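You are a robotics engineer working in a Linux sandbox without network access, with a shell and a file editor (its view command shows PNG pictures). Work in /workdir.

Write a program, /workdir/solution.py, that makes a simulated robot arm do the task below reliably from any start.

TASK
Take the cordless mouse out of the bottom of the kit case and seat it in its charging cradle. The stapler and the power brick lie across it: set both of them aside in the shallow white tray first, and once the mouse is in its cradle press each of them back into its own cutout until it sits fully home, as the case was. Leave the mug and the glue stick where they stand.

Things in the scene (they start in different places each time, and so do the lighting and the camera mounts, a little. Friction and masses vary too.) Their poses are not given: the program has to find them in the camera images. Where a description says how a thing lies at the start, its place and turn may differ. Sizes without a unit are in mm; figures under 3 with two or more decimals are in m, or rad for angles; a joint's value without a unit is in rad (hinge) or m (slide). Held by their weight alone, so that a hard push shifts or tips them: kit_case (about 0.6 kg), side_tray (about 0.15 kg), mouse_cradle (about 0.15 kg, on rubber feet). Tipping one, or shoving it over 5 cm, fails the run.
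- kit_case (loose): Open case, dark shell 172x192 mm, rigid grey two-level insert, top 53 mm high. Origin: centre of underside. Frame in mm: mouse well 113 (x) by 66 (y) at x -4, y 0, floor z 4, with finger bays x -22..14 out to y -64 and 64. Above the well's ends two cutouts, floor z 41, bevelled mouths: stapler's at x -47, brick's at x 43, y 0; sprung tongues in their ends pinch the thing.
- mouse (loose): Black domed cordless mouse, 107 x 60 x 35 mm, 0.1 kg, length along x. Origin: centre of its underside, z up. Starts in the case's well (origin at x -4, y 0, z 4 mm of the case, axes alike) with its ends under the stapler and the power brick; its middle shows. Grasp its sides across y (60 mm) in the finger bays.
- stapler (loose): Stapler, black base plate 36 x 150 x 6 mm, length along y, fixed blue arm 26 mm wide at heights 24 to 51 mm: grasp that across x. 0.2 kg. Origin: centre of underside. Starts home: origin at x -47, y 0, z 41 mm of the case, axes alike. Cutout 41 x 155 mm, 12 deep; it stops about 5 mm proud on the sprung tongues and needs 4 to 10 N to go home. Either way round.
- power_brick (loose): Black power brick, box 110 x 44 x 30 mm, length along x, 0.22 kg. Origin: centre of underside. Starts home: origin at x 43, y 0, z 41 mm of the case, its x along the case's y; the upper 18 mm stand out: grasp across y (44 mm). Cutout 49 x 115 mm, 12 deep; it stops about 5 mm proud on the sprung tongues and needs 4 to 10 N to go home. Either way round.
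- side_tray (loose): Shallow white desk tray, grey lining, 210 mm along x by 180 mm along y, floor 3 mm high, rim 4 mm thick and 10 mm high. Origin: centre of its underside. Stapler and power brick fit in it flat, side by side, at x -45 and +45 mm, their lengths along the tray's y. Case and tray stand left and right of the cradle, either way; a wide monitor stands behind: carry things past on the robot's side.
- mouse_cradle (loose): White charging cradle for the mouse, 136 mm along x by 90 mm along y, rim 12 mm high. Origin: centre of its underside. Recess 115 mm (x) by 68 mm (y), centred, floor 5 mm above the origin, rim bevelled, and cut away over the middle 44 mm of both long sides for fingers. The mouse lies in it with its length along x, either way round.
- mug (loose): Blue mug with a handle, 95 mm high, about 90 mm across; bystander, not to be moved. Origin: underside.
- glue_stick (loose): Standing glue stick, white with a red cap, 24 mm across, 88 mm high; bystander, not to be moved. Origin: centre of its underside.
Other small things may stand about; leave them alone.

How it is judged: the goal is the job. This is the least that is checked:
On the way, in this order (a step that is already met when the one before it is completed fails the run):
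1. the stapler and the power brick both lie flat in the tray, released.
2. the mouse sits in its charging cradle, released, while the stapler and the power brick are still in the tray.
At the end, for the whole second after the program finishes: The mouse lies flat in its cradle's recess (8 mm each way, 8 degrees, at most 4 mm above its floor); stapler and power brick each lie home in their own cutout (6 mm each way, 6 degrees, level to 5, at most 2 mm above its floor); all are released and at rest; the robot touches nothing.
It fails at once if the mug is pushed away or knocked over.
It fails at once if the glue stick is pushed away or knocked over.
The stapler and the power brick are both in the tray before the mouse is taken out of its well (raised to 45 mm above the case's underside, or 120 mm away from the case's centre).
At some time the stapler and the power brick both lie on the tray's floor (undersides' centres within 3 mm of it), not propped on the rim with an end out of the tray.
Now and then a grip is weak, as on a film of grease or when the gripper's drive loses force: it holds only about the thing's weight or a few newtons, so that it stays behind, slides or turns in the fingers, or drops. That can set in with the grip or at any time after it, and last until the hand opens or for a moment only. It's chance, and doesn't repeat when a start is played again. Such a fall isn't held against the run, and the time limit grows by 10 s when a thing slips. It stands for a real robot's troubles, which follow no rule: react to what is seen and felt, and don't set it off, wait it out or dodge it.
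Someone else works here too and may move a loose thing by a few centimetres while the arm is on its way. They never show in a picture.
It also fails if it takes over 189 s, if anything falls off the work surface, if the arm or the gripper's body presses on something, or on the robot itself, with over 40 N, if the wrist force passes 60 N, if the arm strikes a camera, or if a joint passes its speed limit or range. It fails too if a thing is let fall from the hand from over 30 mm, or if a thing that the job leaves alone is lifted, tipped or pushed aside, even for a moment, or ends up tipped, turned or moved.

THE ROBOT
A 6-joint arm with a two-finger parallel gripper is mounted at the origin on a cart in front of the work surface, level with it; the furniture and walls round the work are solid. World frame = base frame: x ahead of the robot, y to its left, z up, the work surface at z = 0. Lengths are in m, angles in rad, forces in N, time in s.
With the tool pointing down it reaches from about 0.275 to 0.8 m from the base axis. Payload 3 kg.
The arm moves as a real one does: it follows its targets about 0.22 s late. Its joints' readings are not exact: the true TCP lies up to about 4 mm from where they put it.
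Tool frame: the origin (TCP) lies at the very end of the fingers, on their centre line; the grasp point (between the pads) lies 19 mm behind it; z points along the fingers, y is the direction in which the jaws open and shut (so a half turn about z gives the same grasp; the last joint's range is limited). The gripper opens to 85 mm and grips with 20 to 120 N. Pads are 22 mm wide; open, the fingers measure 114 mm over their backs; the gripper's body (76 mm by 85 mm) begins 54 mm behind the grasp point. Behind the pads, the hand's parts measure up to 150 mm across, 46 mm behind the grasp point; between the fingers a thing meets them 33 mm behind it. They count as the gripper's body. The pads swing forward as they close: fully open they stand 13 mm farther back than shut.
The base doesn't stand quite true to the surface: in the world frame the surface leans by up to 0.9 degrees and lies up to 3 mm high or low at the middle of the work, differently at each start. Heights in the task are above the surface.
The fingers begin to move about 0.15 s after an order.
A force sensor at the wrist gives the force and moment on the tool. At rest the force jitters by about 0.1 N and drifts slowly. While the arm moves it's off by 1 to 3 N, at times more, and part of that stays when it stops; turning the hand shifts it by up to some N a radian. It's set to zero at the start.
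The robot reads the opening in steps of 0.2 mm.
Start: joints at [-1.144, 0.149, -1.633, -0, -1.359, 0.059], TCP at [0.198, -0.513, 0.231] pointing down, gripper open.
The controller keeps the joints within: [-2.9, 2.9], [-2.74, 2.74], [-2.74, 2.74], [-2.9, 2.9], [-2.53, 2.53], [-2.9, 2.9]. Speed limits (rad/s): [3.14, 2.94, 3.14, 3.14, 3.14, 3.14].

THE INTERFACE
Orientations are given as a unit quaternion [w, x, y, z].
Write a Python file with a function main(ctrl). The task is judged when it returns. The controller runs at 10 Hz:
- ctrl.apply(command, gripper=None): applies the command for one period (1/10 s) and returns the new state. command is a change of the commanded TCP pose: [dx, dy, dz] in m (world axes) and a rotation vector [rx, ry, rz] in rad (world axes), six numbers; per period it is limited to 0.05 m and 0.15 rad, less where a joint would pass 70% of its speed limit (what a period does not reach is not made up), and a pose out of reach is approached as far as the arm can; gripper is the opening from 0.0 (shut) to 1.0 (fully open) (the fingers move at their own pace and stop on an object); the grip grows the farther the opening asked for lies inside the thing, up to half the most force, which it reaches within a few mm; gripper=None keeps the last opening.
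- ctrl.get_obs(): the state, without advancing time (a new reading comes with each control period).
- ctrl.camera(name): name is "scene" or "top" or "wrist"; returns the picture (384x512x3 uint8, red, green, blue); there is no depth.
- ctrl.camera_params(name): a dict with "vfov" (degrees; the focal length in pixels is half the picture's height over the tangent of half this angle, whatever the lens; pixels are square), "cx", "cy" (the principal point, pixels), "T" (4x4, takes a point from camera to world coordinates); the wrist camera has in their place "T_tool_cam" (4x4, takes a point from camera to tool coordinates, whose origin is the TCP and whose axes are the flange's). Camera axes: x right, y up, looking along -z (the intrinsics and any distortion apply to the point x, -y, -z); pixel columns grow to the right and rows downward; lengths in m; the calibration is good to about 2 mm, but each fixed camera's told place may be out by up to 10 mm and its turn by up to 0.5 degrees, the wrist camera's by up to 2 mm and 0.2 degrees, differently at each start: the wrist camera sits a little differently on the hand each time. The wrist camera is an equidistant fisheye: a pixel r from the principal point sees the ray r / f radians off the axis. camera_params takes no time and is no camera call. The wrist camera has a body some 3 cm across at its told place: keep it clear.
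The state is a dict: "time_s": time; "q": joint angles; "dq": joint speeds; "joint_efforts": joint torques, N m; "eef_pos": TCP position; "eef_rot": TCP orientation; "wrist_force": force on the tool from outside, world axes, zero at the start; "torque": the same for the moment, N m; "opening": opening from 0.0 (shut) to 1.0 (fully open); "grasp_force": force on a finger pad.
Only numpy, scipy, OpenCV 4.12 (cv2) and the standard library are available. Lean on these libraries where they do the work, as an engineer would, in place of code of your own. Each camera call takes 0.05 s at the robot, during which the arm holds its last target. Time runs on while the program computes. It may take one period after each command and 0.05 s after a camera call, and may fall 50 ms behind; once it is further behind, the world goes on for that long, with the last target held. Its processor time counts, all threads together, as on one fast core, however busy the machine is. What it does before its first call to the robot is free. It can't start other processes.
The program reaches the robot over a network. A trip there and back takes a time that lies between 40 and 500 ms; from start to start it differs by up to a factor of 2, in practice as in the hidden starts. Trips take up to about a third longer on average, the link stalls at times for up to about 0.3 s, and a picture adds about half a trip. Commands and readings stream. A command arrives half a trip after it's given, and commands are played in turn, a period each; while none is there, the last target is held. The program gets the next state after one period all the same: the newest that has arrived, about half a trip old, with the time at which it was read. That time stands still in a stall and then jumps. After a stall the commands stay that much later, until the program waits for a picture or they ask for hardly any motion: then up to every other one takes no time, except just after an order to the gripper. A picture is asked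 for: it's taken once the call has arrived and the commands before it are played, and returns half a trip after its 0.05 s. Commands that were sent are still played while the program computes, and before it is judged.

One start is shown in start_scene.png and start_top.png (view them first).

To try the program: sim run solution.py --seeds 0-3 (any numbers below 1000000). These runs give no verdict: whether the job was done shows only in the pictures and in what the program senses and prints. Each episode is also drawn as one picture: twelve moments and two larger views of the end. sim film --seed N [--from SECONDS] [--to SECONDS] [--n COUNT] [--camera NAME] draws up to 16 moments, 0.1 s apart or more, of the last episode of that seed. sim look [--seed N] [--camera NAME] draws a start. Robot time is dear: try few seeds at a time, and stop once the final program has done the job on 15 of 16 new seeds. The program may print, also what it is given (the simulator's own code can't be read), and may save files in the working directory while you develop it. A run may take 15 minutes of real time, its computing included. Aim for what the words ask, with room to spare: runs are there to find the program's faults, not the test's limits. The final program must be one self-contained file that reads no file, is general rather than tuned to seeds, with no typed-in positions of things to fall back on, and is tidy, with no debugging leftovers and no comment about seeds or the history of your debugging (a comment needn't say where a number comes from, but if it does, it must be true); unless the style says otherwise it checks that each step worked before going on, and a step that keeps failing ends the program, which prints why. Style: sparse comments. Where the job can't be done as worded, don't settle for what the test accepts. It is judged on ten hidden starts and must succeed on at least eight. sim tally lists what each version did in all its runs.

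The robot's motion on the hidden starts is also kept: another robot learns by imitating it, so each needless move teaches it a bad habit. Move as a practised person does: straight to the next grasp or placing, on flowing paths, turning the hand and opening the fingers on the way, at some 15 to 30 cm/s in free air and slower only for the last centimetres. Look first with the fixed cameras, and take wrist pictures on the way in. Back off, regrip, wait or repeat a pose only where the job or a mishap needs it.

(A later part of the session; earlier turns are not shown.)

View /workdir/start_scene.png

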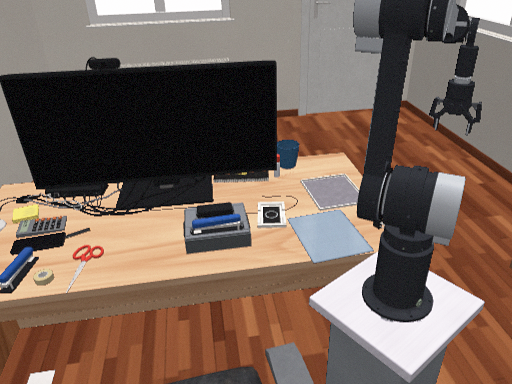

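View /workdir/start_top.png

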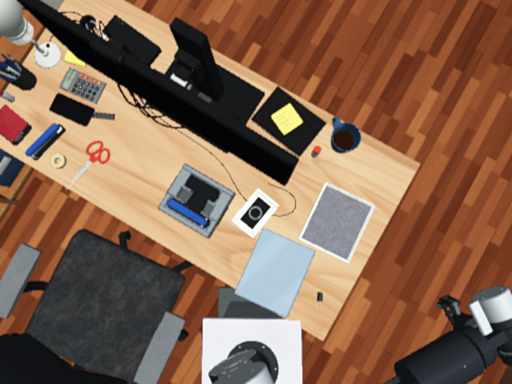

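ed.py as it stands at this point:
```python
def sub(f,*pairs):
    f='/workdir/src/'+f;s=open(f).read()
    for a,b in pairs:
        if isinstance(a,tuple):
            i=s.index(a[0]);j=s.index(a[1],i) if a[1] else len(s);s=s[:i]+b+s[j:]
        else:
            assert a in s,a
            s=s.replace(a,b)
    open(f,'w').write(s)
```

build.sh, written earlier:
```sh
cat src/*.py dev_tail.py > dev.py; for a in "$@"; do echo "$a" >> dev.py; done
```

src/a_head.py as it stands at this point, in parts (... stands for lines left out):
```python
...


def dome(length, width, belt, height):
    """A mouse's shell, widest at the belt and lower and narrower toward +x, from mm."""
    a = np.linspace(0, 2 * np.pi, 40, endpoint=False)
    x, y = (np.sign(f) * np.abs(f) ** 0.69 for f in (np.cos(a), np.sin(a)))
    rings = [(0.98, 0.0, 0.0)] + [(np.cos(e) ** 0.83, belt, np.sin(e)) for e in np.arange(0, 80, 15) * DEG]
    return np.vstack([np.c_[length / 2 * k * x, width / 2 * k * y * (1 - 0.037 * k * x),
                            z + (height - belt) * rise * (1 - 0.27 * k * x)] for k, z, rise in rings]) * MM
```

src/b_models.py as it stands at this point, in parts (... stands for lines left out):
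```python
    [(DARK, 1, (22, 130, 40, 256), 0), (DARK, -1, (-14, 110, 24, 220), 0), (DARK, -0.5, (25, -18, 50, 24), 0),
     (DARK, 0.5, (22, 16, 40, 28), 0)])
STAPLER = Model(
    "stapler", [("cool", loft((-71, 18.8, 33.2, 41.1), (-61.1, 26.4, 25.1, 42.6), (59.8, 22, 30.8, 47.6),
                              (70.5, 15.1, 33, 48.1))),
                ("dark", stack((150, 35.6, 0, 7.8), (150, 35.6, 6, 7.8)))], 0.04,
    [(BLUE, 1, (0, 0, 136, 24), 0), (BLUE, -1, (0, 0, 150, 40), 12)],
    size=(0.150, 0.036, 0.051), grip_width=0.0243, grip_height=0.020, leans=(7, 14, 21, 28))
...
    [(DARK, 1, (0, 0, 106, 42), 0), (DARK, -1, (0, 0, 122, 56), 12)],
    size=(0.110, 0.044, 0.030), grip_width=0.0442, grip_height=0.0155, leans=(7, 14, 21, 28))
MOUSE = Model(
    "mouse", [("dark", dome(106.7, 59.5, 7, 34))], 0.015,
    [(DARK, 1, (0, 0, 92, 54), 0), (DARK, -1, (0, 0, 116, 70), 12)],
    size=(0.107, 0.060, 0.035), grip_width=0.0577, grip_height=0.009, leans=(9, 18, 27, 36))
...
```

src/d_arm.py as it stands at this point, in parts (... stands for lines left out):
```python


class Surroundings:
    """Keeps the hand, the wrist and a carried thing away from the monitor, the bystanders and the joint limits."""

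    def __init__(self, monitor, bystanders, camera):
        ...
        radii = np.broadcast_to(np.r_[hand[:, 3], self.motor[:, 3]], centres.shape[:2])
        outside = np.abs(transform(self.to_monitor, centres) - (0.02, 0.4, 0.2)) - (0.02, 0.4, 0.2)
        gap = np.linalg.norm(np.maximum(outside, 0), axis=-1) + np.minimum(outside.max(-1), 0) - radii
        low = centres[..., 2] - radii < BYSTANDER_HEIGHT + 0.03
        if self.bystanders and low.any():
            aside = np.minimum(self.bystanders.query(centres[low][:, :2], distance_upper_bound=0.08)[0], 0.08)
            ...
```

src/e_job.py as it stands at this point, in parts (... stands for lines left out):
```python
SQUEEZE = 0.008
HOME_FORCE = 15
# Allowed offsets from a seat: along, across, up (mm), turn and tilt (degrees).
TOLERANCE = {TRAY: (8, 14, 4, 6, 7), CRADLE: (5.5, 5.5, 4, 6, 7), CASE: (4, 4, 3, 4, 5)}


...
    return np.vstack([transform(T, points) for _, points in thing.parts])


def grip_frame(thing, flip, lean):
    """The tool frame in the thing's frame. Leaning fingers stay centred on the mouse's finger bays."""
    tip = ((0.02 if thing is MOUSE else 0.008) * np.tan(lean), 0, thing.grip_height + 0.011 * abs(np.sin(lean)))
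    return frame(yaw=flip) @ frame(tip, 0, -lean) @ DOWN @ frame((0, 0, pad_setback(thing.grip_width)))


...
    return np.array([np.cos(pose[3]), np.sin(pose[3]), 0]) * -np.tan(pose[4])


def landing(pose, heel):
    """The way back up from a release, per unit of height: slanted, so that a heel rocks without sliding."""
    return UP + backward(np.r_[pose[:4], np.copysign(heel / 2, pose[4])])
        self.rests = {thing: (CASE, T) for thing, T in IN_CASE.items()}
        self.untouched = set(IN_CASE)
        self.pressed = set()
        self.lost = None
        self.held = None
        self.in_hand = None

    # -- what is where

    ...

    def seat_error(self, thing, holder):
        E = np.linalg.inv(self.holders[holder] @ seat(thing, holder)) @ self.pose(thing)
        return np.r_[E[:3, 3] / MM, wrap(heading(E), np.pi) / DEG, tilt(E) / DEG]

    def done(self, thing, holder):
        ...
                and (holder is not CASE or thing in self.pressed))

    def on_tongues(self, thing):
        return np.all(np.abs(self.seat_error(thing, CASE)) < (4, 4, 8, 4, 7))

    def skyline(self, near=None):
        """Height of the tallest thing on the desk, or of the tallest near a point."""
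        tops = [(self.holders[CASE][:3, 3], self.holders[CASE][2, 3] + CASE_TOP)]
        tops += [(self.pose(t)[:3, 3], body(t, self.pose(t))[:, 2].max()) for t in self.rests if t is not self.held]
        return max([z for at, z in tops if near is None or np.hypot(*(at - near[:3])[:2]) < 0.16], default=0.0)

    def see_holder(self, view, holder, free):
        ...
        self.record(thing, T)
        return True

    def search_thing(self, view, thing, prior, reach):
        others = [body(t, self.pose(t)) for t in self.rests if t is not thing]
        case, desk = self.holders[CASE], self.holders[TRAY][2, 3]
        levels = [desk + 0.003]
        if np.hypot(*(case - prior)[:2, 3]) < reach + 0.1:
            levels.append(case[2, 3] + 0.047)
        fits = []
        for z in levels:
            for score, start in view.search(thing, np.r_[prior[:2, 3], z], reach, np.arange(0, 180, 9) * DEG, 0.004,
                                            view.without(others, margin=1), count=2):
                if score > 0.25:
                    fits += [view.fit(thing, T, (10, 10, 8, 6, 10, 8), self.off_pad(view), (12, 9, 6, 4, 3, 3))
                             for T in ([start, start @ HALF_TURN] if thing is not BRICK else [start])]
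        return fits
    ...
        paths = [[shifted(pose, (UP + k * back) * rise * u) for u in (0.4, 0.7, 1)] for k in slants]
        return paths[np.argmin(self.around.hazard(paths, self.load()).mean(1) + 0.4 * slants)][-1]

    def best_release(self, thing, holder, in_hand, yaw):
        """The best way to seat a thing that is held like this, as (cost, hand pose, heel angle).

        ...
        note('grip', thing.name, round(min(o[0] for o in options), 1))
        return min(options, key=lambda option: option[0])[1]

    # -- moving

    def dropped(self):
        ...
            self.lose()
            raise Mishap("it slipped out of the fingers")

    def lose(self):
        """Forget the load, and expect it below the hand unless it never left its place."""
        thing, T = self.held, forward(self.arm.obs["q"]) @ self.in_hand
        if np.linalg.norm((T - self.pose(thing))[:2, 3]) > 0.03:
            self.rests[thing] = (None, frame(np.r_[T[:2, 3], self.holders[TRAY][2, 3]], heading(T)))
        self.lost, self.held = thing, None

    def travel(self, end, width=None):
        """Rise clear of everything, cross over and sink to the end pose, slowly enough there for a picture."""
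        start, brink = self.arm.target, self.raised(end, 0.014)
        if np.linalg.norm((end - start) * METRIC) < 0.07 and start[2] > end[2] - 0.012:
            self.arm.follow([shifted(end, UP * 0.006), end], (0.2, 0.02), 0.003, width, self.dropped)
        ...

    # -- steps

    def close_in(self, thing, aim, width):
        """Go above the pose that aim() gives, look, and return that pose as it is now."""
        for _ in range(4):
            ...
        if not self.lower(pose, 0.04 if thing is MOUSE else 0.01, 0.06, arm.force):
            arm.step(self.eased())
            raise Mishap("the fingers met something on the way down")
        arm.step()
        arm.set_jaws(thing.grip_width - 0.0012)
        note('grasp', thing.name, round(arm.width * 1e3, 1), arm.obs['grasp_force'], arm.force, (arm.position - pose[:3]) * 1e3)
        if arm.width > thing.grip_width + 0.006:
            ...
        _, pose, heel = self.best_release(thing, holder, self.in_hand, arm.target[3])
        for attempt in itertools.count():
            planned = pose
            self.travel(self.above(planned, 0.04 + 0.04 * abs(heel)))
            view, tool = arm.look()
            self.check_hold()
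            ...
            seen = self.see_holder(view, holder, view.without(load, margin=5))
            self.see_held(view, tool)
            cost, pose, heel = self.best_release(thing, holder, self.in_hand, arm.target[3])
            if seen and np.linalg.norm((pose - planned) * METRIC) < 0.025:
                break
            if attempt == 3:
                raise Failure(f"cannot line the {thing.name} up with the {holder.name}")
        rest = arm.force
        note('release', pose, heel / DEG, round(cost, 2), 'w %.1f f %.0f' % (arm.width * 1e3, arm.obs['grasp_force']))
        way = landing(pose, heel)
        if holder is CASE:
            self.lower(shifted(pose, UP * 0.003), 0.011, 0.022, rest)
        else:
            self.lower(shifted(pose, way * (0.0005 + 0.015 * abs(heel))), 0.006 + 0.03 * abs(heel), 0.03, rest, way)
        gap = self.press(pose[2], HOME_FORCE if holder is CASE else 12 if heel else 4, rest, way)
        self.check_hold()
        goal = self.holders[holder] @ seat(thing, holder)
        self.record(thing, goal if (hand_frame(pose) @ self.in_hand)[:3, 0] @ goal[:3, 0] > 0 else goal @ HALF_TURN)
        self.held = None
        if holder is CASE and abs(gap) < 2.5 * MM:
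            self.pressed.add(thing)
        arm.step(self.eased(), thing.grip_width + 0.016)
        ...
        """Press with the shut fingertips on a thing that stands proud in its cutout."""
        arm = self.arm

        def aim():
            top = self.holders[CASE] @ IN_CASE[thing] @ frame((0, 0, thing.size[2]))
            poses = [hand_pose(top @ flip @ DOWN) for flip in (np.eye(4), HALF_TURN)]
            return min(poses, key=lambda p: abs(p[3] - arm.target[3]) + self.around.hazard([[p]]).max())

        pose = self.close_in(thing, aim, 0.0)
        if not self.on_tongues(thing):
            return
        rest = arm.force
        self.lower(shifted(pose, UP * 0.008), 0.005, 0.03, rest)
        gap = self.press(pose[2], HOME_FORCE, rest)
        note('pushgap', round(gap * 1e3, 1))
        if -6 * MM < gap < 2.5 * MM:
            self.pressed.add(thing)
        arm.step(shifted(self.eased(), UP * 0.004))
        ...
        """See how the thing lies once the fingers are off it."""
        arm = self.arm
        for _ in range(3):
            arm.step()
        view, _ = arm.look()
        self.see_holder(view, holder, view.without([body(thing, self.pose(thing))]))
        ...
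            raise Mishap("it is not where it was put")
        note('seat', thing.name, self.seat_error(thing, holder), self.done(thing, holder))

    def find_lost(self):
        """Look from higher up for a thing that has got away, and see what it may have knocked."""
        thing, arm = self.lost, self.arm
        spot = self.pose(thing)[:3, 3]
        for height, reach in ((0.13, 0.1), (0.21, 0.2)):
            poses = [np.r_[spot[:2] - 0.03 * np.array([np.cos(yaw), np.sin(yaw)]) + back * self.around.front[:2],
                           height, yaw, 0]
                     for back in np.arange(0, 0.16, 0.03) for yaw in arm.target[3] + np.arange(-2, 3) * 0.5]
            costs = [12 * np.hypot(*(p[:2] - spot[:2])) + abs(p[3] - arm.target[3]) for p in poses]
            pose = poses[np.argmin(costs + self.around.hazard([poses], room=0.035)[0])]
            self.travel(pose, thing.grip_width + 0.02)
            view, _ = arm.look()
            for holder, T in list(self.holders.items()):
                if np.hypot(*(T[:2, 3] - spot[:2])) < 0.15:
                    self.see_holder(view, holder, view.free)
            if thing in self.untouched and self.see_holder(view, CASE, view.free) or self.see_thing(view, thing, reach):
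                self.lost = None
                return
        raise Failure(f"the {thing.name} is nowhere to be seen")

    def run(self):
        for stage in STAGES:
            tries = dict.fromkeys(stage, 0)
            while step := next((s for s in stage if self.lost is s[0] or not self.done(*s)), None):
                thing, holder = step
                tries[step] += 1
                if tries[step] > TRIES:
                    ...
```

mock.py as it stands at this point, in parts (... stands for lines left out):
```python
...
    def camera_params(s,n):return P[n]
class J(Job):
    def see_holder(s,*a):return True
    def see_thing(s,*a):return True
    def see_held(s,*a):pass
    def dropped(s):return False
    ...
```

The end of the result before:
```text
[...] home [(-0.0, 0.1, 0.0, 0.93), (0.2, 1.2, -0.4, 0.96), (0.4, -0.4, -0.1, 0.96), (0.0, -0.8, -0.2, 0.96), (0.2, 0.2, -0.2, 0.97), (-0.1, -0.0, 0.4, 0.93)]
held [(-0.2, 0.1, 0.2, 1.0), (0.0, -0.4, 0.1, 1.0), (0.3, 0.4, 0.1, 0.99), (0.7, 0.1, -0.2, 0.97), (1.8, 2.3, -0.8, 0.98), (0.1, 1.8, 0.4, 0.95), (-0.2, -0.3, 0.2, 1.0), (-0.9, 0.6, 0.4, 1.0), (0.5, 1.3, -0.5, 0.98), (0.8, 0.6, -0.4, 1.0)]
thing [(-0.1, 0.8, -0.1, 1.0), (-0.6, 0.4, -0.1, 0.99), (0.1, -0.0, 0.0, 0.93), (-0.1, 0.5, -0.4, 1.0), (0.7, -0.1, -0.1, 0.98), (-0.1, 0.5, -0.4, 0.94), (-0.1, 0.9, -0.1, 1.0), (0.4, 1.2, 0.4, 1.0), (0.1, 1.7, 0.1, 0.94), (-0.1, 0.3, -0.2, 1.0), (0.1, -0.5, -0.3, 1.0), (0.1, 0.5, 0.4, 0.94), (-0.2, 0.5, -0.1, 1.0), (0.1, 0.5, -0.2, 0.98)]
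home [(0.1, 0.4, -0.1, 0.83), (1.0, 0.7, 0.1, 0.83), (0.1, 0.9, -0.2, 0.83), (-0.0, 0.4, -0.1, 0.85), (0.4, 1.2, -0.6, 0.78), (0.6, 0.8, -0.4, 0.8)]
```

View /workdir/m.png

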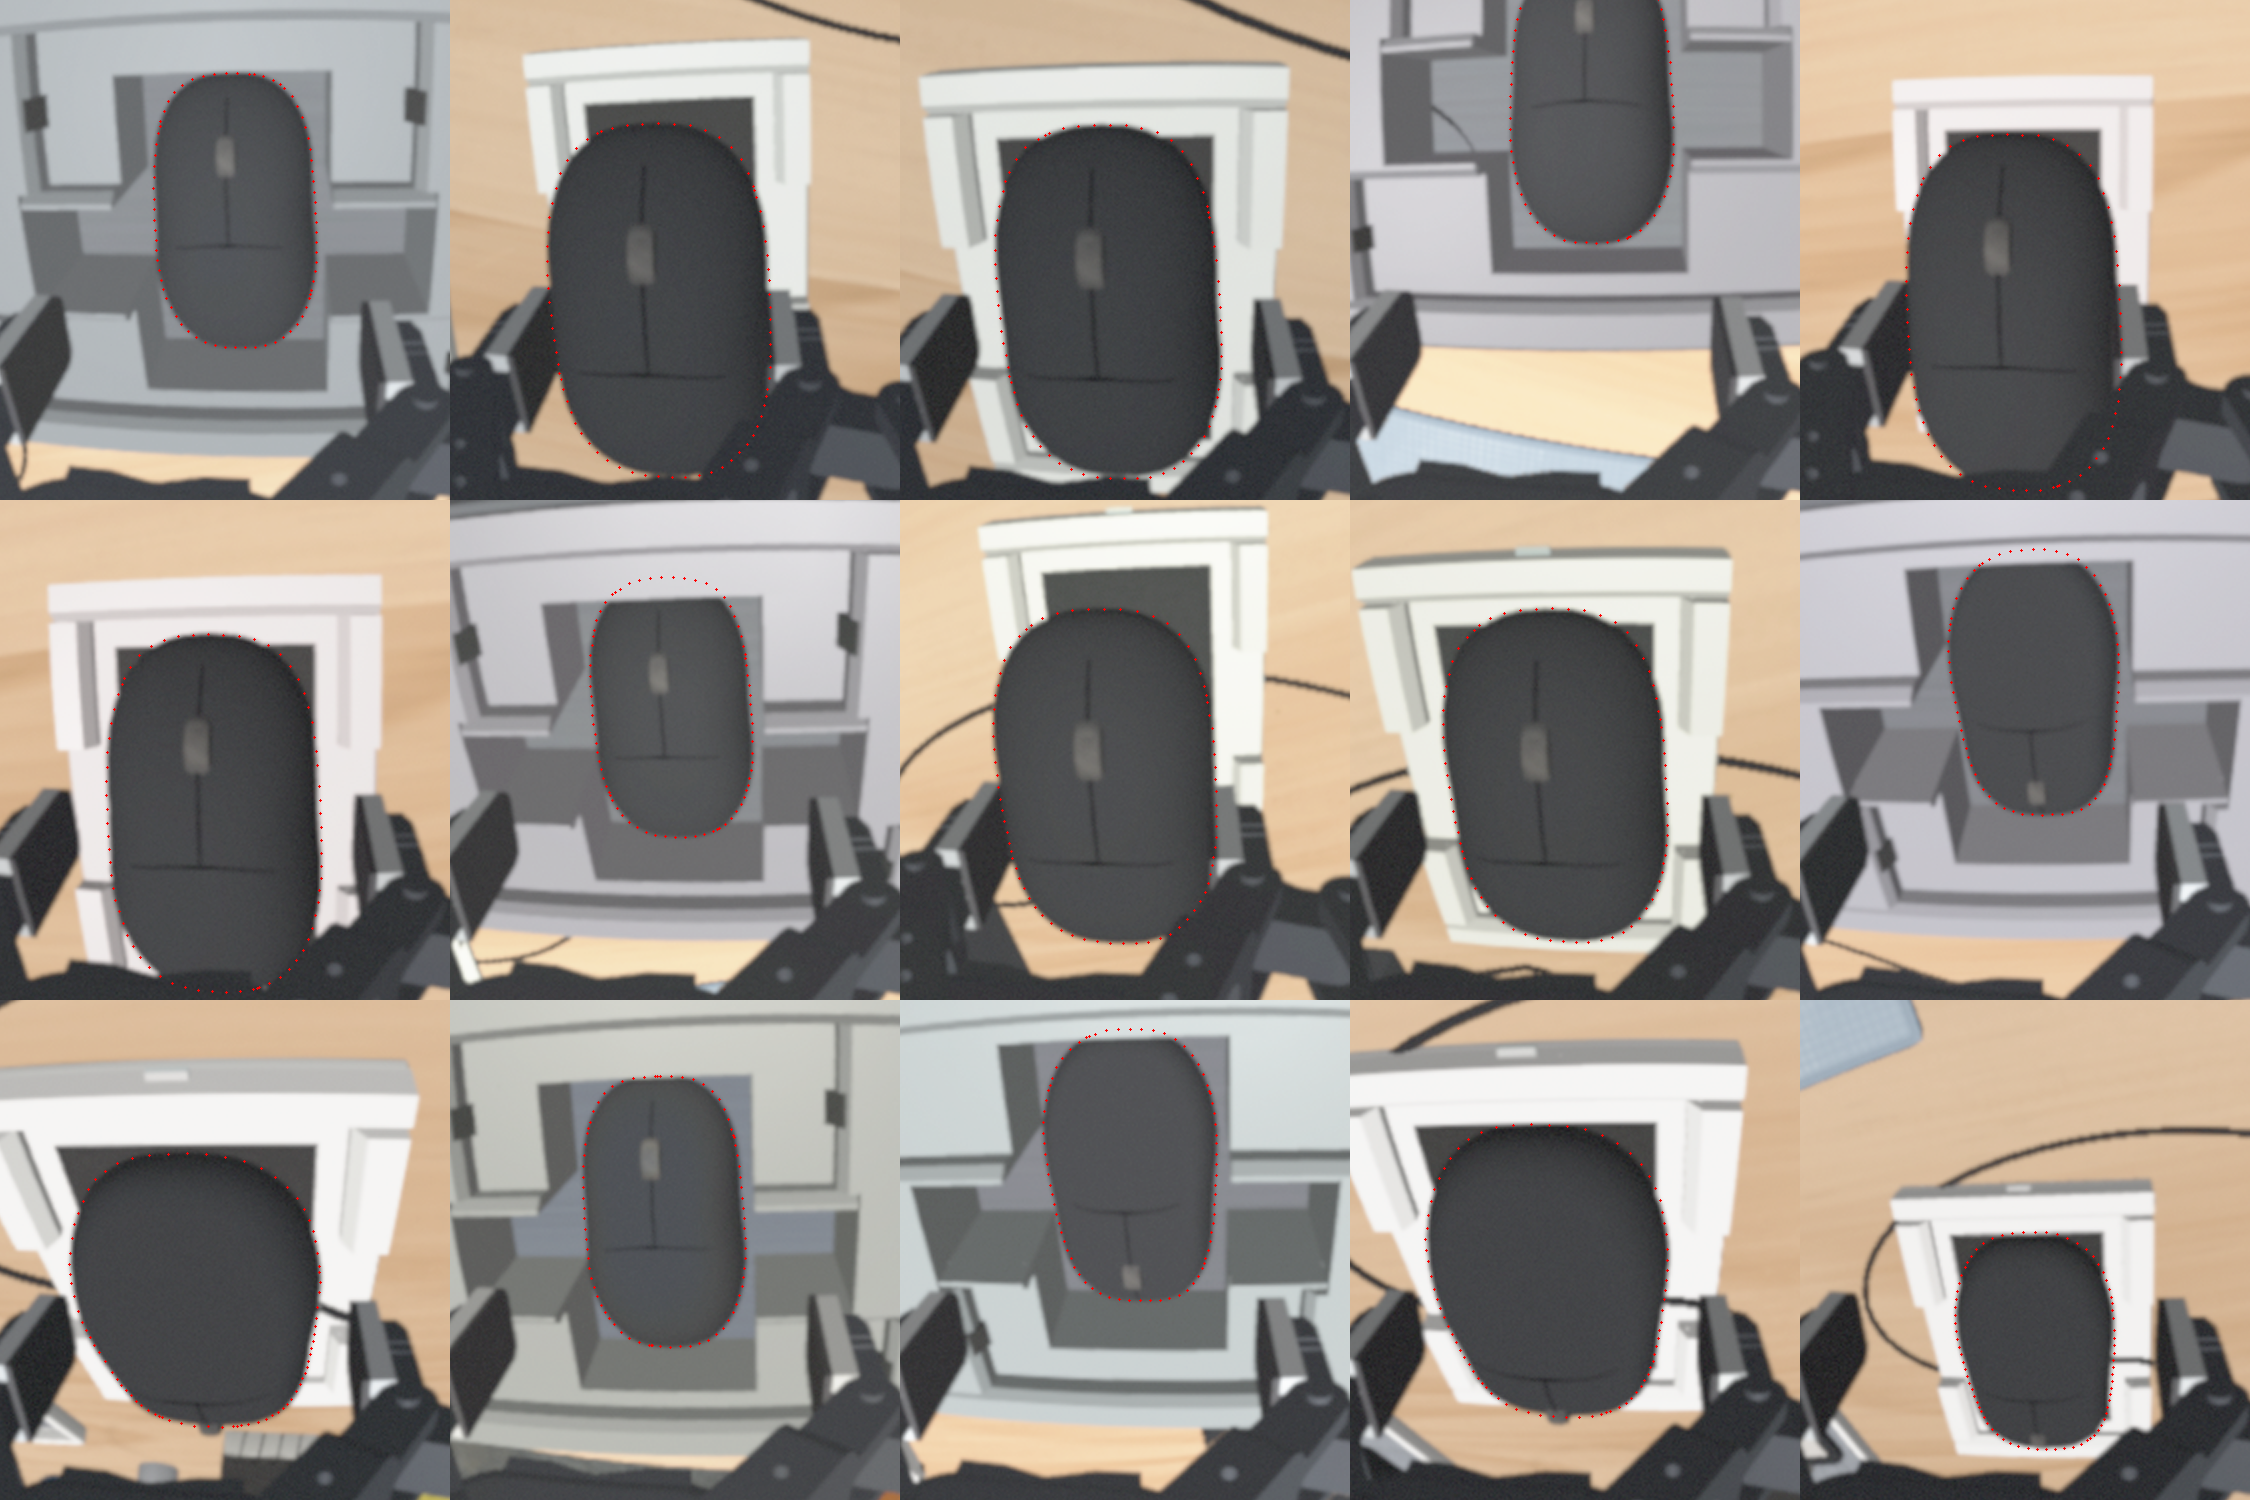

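```bash
cd /workdir; python3 - <<'E'
from ed import sub
sub('a_head.py',("** 0.69","** 0.7"),("** 0.83","** 0.9"),("(1 - 0.037 * k * x)","(1 - 0.08 * k * x + 0.127 * (k * x) ** 3)"),("0.27 * k * x","0.143 * k * x"),("widest at the belt and lower and narrower toward +x","widest at the belt and lower toward +x"))
sub('b_models.py',("dome(106.7, 59.5, 7, 34)","dome(106.1, 59.4, 7.3, 32.8)"),
(('("cool", loft(','("dark", stack((150'),'''("blue", loft((-70.7, 18.8, 31, 41.7), (-60.7, 26.6, 25.5, 42.2), (60, 22.7, 33.4, 46.5),
                              (70.7, 14.7, 35.6, 47.7))),
                '''),("35.6, 0, 7.8), (150, 35.6,","35.8, 0, 7.8), (150, 35.8,"))
sub('d_arm.py',("        low = centres[..., 2]","        gap[:, :2] = np.minimum(gap[:, :2], centres[:, :2, 2] - radii[:, :2])\n        low = centres[..., 2]"),
("away from the monitor, the bystanders and the joint limits","off the monitor, the desk, the bystanders and the joint limits"))
sub('e_job.py',
(("def grip_frame(","    return frame(yaw=flip)"),'''def grip_frame(thing, flip, lean, along):
    """The tool frame in the thing's frame. Leaning fingers stay centred on the mouse's finger bays."""
    tip = (along + (0.02 if thing is MOUSE else 0.008) * np.tan(lean), 0, thing.grip_height + 0.011 * abs(np.sin(lean)))
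'''),
("def landing(",'''def heel_height(thing, heel):
    """How far above its seat a thing's middle is when it touches down heel first."""
    return 0.4 * thing.size[0] * abs(heel)


def landing('''),
("TOLERANCE = {TRAY: (8, 14, 4, 6, 7), CRADLE: (5.5, 5.5, 4, 6, 7), CASE: (4, 4, 3, 4, 5)}","TOLERANCE = {TRAY: (8, 14, 4, 6, 6), CRADLE: (5.5, 5.5, 3.5, 6, 5), CASE: (4, 4, 3, 4, 4)}\nUNWORKABLE = 25  # cost above which a release is not attempted"),
("        self.lost = None\n        self.held = None\n","        self.lost = None\n        self.taken_from = None\n        self.held = None\n"),
("        return np.r_[E[:3, 3] / MM, wrap","        return np.r_[E[:2, 3] / MM, max(E[2, 3] / MM, 0), wrap"),
("< (4, 4, 8, 4, 7))","< (4, 4, 9, 4, 7))"),
("        others = [body(t, self.pose(t)) for t in self.rests if t is not thing]\n","        others = [body(t, self.pose(t)) for t in self.rests if t is not thing]\n        free = view.without(others + [transform(self.holders[CRADLE], CRADLE_PAD)], margin=1)\n        outlines = self.off_pad(view)\n"),
("                                            view.without(others, margin=1), count=2):","                                            free, count=3):"),
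("(10, 10, 8, 6, 10, 8), self.off_pad(view), (12","(10, 10, 8, 6, 10, 8), outlines, (12"),
(("    def best_release(","    # -- moving"),'''    def best_release(self, thing, holder, in_hand, yaw, rock=True):
        """The best way to seat a thing that is held like this, as (cost, hand pose, heel angle).

        Where the hand has to lean more than it does in its grip, as under the monitor, the thing may land
        heel first and be rocked flat about the pads.
        """
        goal = self.holders[holder] @ seat(thing, holder)
        pivot = frame((0, 0, thing.grip_height - 0.006))
        to_tool = np.linalg.inv(in_hand @ pivot)
        heels = np.arange(-36, 37, 4) * DEG if rock and holder is not CASE else [0.0]
        options = [(hand_pose(goal @ flip @ pivot @ frame(pitch=heel) @ to_tool), heel)
                   for flip in (np.eye(4), HALF_TURN) for heel in heels]
        entry = 0.01 if holder is CRADLE else 0.04
        hazards = self.around.hazard([(pose, shifted(pose, landing(pose, heel) * (entry + heel_height(thing, heel))))
                                      for pose, heel in options]).max(1)
        return min(((hazard + 10 * abs(heel) + 20 * heel ** 2 + abs(pose[3] - yaw), pose, heel)
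                    for hazard, (pose, heel) in zip(hazards, options)), key=lambda option: option[0])

    def crowding(self, thing, pose, opening):
        """Share of the open fingers that would be inside some other thing at this pose."""
        w = opening / 2 / MM
        fingers = np.vstack([box((-13, 0, 13), (s * w, s * (w + out)), (-pad_setback(opening) / MM + z,))
                             for s in (-1, 1) for out, z in ((10, 2), (17, -10), (35, -44))])
        fingers = transform(hand_frame(pose), fingers)
        solids = [(self.pose(t), t.size) for t in self.rests if t is not thing]
        solids += [(self.holders[CASE], (0.172, 0.192, CASE_TOP)), (self.holders[CRADLE], (0.136, 0.09, 0.012))]
        return sum(np.all(np.abs(transform(np.linalg.inv(T), fingers)) < np.array(size) * (0.5, 0.5, 1), 1).mean()
                   for T, size in solids)

    def seated(self, thing):
        holder = self.rests[thing][0]
        return ((holder is CASE or holder is (CRADLE if thing is MOUSE else TRAY))
                and np.all(np.abs(self.seat_error(thing, holder)) < (8, 12, 9, 6, 7)))

    def best_grip(self, thing, holder):
        """The grip, and the opening, that is clear at both ends of the move and needs the least turning."""
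        leans = [BAY_LEAN] if thing is MOUSE and self.rests[thing][0] is CASE else thing.leans
        options = []
        for flip, lean in itertools.product((0, np.pi), np.r_[0, leans, np.negative(leans)] * DEG):
            grip = grip_frame(thing, flip, lean, 0)
            pose = hand_pose(self.pose(thing) @ grip)
            cost = (self.around.hazard([[pose, shifted(pose, UP * 0.06)]]).max() + 3 * abs(lean)
                    + abs(pose[3] - self.arm.target[3])
                    + self.best_release(thing, holder, np.linalg.inv(grip), pose[3], thing is MOUSE)[0])
            options.append((cost, flip, lean))
        cost, flip, lean = min(options)
        note('grip', thing.name, round(cost, 1))
        along, opening = 0.0, thing.grip_width + 0.02
        if not self.seated(thing):
            def awkwardness(choice):
                pose = hand_pose(self.pose(thing) @ grip_frame(thing, flip, lean, choice[0]))
                return self.crowding(thing, pose, choice[1]) + abs(choice[0]) - choice[1]

            shifts = np.linspace(-1, 1, 5) * (0.012 if thing is MOUSE else 0.03)
            along, opening = min(itertools.product(shifts, (opening, opening - 0.009)), key=awkwardness)
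        return grip_frame(thing, flip, lean, along), opening

'''),
(("    def lose(self):","    def travel("),'''    def lose(self):
        """Let go, and expect the thing below the hand unless it never left its place."""
        thing, T = self.held, forward(self.arm.obs["q"]) @ self.in_hand
        if np.linalg.norm((T - self.pose(thing))[:2, 3]) > 0.03:
            self.rests[thing] = (None, frame(np.r_[T[:2, 3], self.holders[TRAY][2, 3]], heading(T)))
            self.lost = thing
        self.held = None
        self.arm.step(width=thing.grip_width + 0.02)

'''),
(("    def close_in(","        arm.step()\n        arm.set_jaws(thing.grip_width - 0.0012)"),'''    def close_in(self, thing, plan):
        """Go above the pose that plan() gives with an opening, look, and plan anew until the two agree."""
        pose, width = plan(True)
        for _ in range(4):
            planned, seated = pose, self.seated(thing)
            self.travel(self.above(planned), width)
            view, _ = self.arm.look()
            holder = self.rests[thing][0]
            holder_seen = holder and self.see_holder(view, holder, view.free)
            if not (holder_seen if thing in self.untouched else self.see_thing(view, thing)):
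                self.lost = thing
                raise Mishap("it is not where it was")
            if thing in self.untouched: note('home', thing.name, *view.fit(thing, self.pose(thing), (5, 5, 3, 1.5, 2, 4), reaches=(8, 5, 4, 3, 3)), self.pose(thing))
            pose, _ = plan(False)
            if near(pose, planned, 0.015) and seated == self.seated(thing):
                return pose
            pose, width = plan(True)
        raise Mishap("it does not stay in one place")

    def pick(self, thing, holder):
        arm, grip, opening = self.arm, None, None

        def plan(anew):
            nonlocal grip, opening
            if anew:
                grip, opening = self.best_grip(thing, holder)
            return hand_pose(self.pose(thing) @ grip), opening

        pose = self.close_in(thing, plan)
        self.untouched.discard(thing)
        self.pressed.discard(thing)
        self.taken_from = self.pose(thing)[:3, 3]
        slow, speed = (0.04 if thing is MOUSE else 0.01, 0.06) if self.seated(thing) else (0.02, 0.015)
        if not self.lower(pose, slow, speed, arm.force):
            pose = self.eased()
            arm.step(pose)
            if pose[2] > plan(False)[0][2] + 0.009:
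                raise Mishap("the fingers met something on the way down")
'''),
("def heel_height(",'''def near(a, b, distance):
    return np.linalg.norm(a[:3] - b[:3]) < distance and np.abs(a[3:] - b[3:]).max() < 0.16


def heel_height('''),
("self.above(planned, 0.04 + 0.04 * abs(heel))","self.above(planned, 0.04 + heel_height(thing, heel))"),
("            if seen and np.linalg.norm((pose - planned) * METRIC) < 0.025:\n","            if cost > UNWORKABLE and holder is CASE:\n                return self.place(thing, TRAY)\n            if seen and near(pose, planned, 0.025):\n"),
("way * (0.0005 + 0.015 * abs(heel))), 0.006 + 0.03 * abs(heel), 0.03, rest, way)","way * (0.0015 + 0.2 * rock)), 0.006 + 0.8 * rock, 0.03, rest, way)"),
("        way = landing(pose, heel)\n","        way, rock = landing(pose, heel), heel_height(thing, heel)\n"),
("holder is CASE and abs(gap) < 2.5 * MM","holder is CASE and -3.5 * MM < gap < 5.5 * MM"),
("        def aim():\n","        def plan(_):\n"),
("self.around.hazard([[p]]).max())\n","self.around.hazard([[p]]).max()), 0.0\n"),
("            poses = [hand_pose(top @ flip @ DOWN) for flip in (np.eye(4), HALF_TURN)]\n            return min(poses, key=lambda p: abs(p[3] - arm.target[3]) + self.around.hazard([[p]]).max()), 0.0\n",
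"""            poses = np.array([hand_pose(top @ frame((0, 0, 0.009 * abs(np.sin(lean))), flip, lean) @ DOWN)
                              for flip in (0, np.pi) for lean in np.arange(-21, 22, 7) * DEG])
            costs = np.abs(poses[:, 3] - arm.target[3]) + 3 * np.abs(poses[:, 4]) + self.around.hazard([poses])[0]
            return poses[costs.argmin()], 0.0
"""),
("self.close_in(thing, aim, 0.0)","self.close_in(thing, plan)"),
("self.lower(shifted(pose, UP * 0.008), 0.005, 0.03, rest)","self.lower(shifted(pose, UP * 0.005), 0.008, 0.025, rest)"),
("-6 * MM < gap < 2.5 * MM","-6 * MM < gap < 4 * MM"),
(("    def find_lost(","    def run("),'''    def find_lost(self):
        """Look from higher up for a thing that has got away, and see what it may have knocked."""
        thing, arm = self.lost, self.arm
        guess = self.pose(thing)[:3, 3]
        spots = [(guess, 0.13, 0.09), (guess, 0.22, 0.18)]
        if self.taken_from is not None:
            spots += [((guess + self.taken_from) / 2, 0.22, 0.18), (self.taken_from, 0.17, 0.12)]
        for spot, height, reach in spots:
            poses = [np.r_[spot[:2] - 0.03 * np.array([np.cos(yaw), np.sin(yaw)]) + back * self.around.front[:2],
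                           height, yaw, 0]
                     for back in np.arange(0, 0.16, 0.03) for yaw in arm.target[3] + np.arange(-2, 3) * 0.5]
            costs = [12 * np.hypot(*(p[:2] - spot[:2])) + abs(p[3] - arm.target[3]) for p in poses]
            self.travel(poses[np.argmin(costs + self.around.hazard([poses], room=0.035)[0])], thing.grip_width + 0.02)
            view, _ = arm.look()
            seen = [holder for holder, T in list(self.holders.items())
                    if np.hypot(*(T[:2, 3] - spot[:2])) < 0.15 and self.see_holder(view, holder, view.free)]
            if CASE in seen if thing in self.untouched else self.see_thing(view, thing, reach, spot):
                self.lost = None
                for other in self.rests.keys() - self.untouched - {thing}:
                    if np.hypot(*(self.pose(other) - self.pose(thing))[:2, 3]) < 0.13:
                        self.see_thing(view, other, 0.04)
                return
        raise Failure(f"the {thing.name} is nowhere to be seen")

'''),
(("    def see_thing(","    def search_thing("),'''    def see_thing(self, view, thing, reach=0.06, spot=None):
        """Find a resting thing: where it was last, or else within reach of there or of the given spot."""
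        prior = self.pose(thing)
        T, quality = view.fit(thing, prior, (5, 5, 3, 1.5, 2, 4), self.off_pad(view), (8, 5, 4, 3, 3))
        note('thing', thing.name, T, quality, prior)
        if quality < 0.75 or self.lost is thing:
            fits = self.search_thing(view, thing, prior[:3, 3] if spot is None else spot, reach)
            T, quality = max([(T, quality + 0.1)] + fits, key=lambda fit: fit[1])
            note('search', thing.name, T, quality, prior)
        if quality < 0.6:
            return False
        self.record(thing, T)
        return True

'''),
("def search_thing(self, view, thing, prior, reach):","def search_thing(self, view, thing, spot, reach):"),
("np.hypot(*(case - prior)[:2, 3]) < reach + 0.1","np.hypot(*(case[:2, 3] - spot[:2])) < reach + 0.1"),("np.r_[prior[:2, 3], z]","np.r_[spot[:2], z]"),
("    def skyline(self, near=None):","    def skyline(self, around=None):"),("if near is None or np.hypot(*(at - near[:3])[:2]) < 0.16]","if around is None or np.hypot(*(at[:2] - around[:2])) < 0.16]"),
)
E
cat > fault.py <<'E'

# fault injection: loosen the grip once, FAULT=(n-th carry, steps after squeeze, steps long)
_apply=Rec.apply
def _fapply(s,cmd,g=None):
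    st=s.__dict__.setdefault('st',dict(n=0,k=None,g=None))
    if g is not None:
        w=g*JAW_SPAN
        hit=[m for m in(STAPLER,BRICK,MOUSE) if abs(w-(m.grip_width-SQUEEZE))<1e-5]
        if hit: st.update(n=st['n']+1,k=0,g=g,m=hit[0])
        else: st['k']=None
    elif st['k'] is not None:
        st['k']+=1
        for n,k,d in FAULT:
            if st['n']==n and st['k']==k: g=(st['m'].grip_width+0.003)/JAW_SPAN;print('FAULT',st['m'].name)
            if st['n']==n and st['k']==k+d: g=st['g']
    return _apply(s,cmd,g)
Rec.apply=_fapply
E
OMP_NUM_THREADS=1 python3 mock.py 0,7,17,50 && sh build.sh 'FAULT=[(1,1,8),(2,12,3),(4,14,3)]' && cat fault.py >> dev.py && sim run dev.py --seeds 8 2>&1 | grep -v ' grip \| home '
```

```text
Traceback (most recent call last):
  File "/workdir/mock.py", line 30, in <module>
    try:j.run();r=''
        ~~~~~^^
  File "/workdir/src/e_job.py", line 499, in run
    self.pick(thing, holder)
    ~~~~~~~~~^^^^^^^^^^^^^^^
  File "/workdir/src/e_job.py", line 363, in pick
    pose = self.close_in(thing, plan)
  File "/workdir/src/e_job.py", line 341, in close_in
    view, _ = self.arm.look()
              ~~~~~~~~~~~~~^^
  File "/workdir/src/d_arm.py", line 139, in look
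    elapsed = self.obs["time_s"] - before["time_s"]
              ~~~~~~~~^^^^^^^^^^
KeyError: 'time_s'
```

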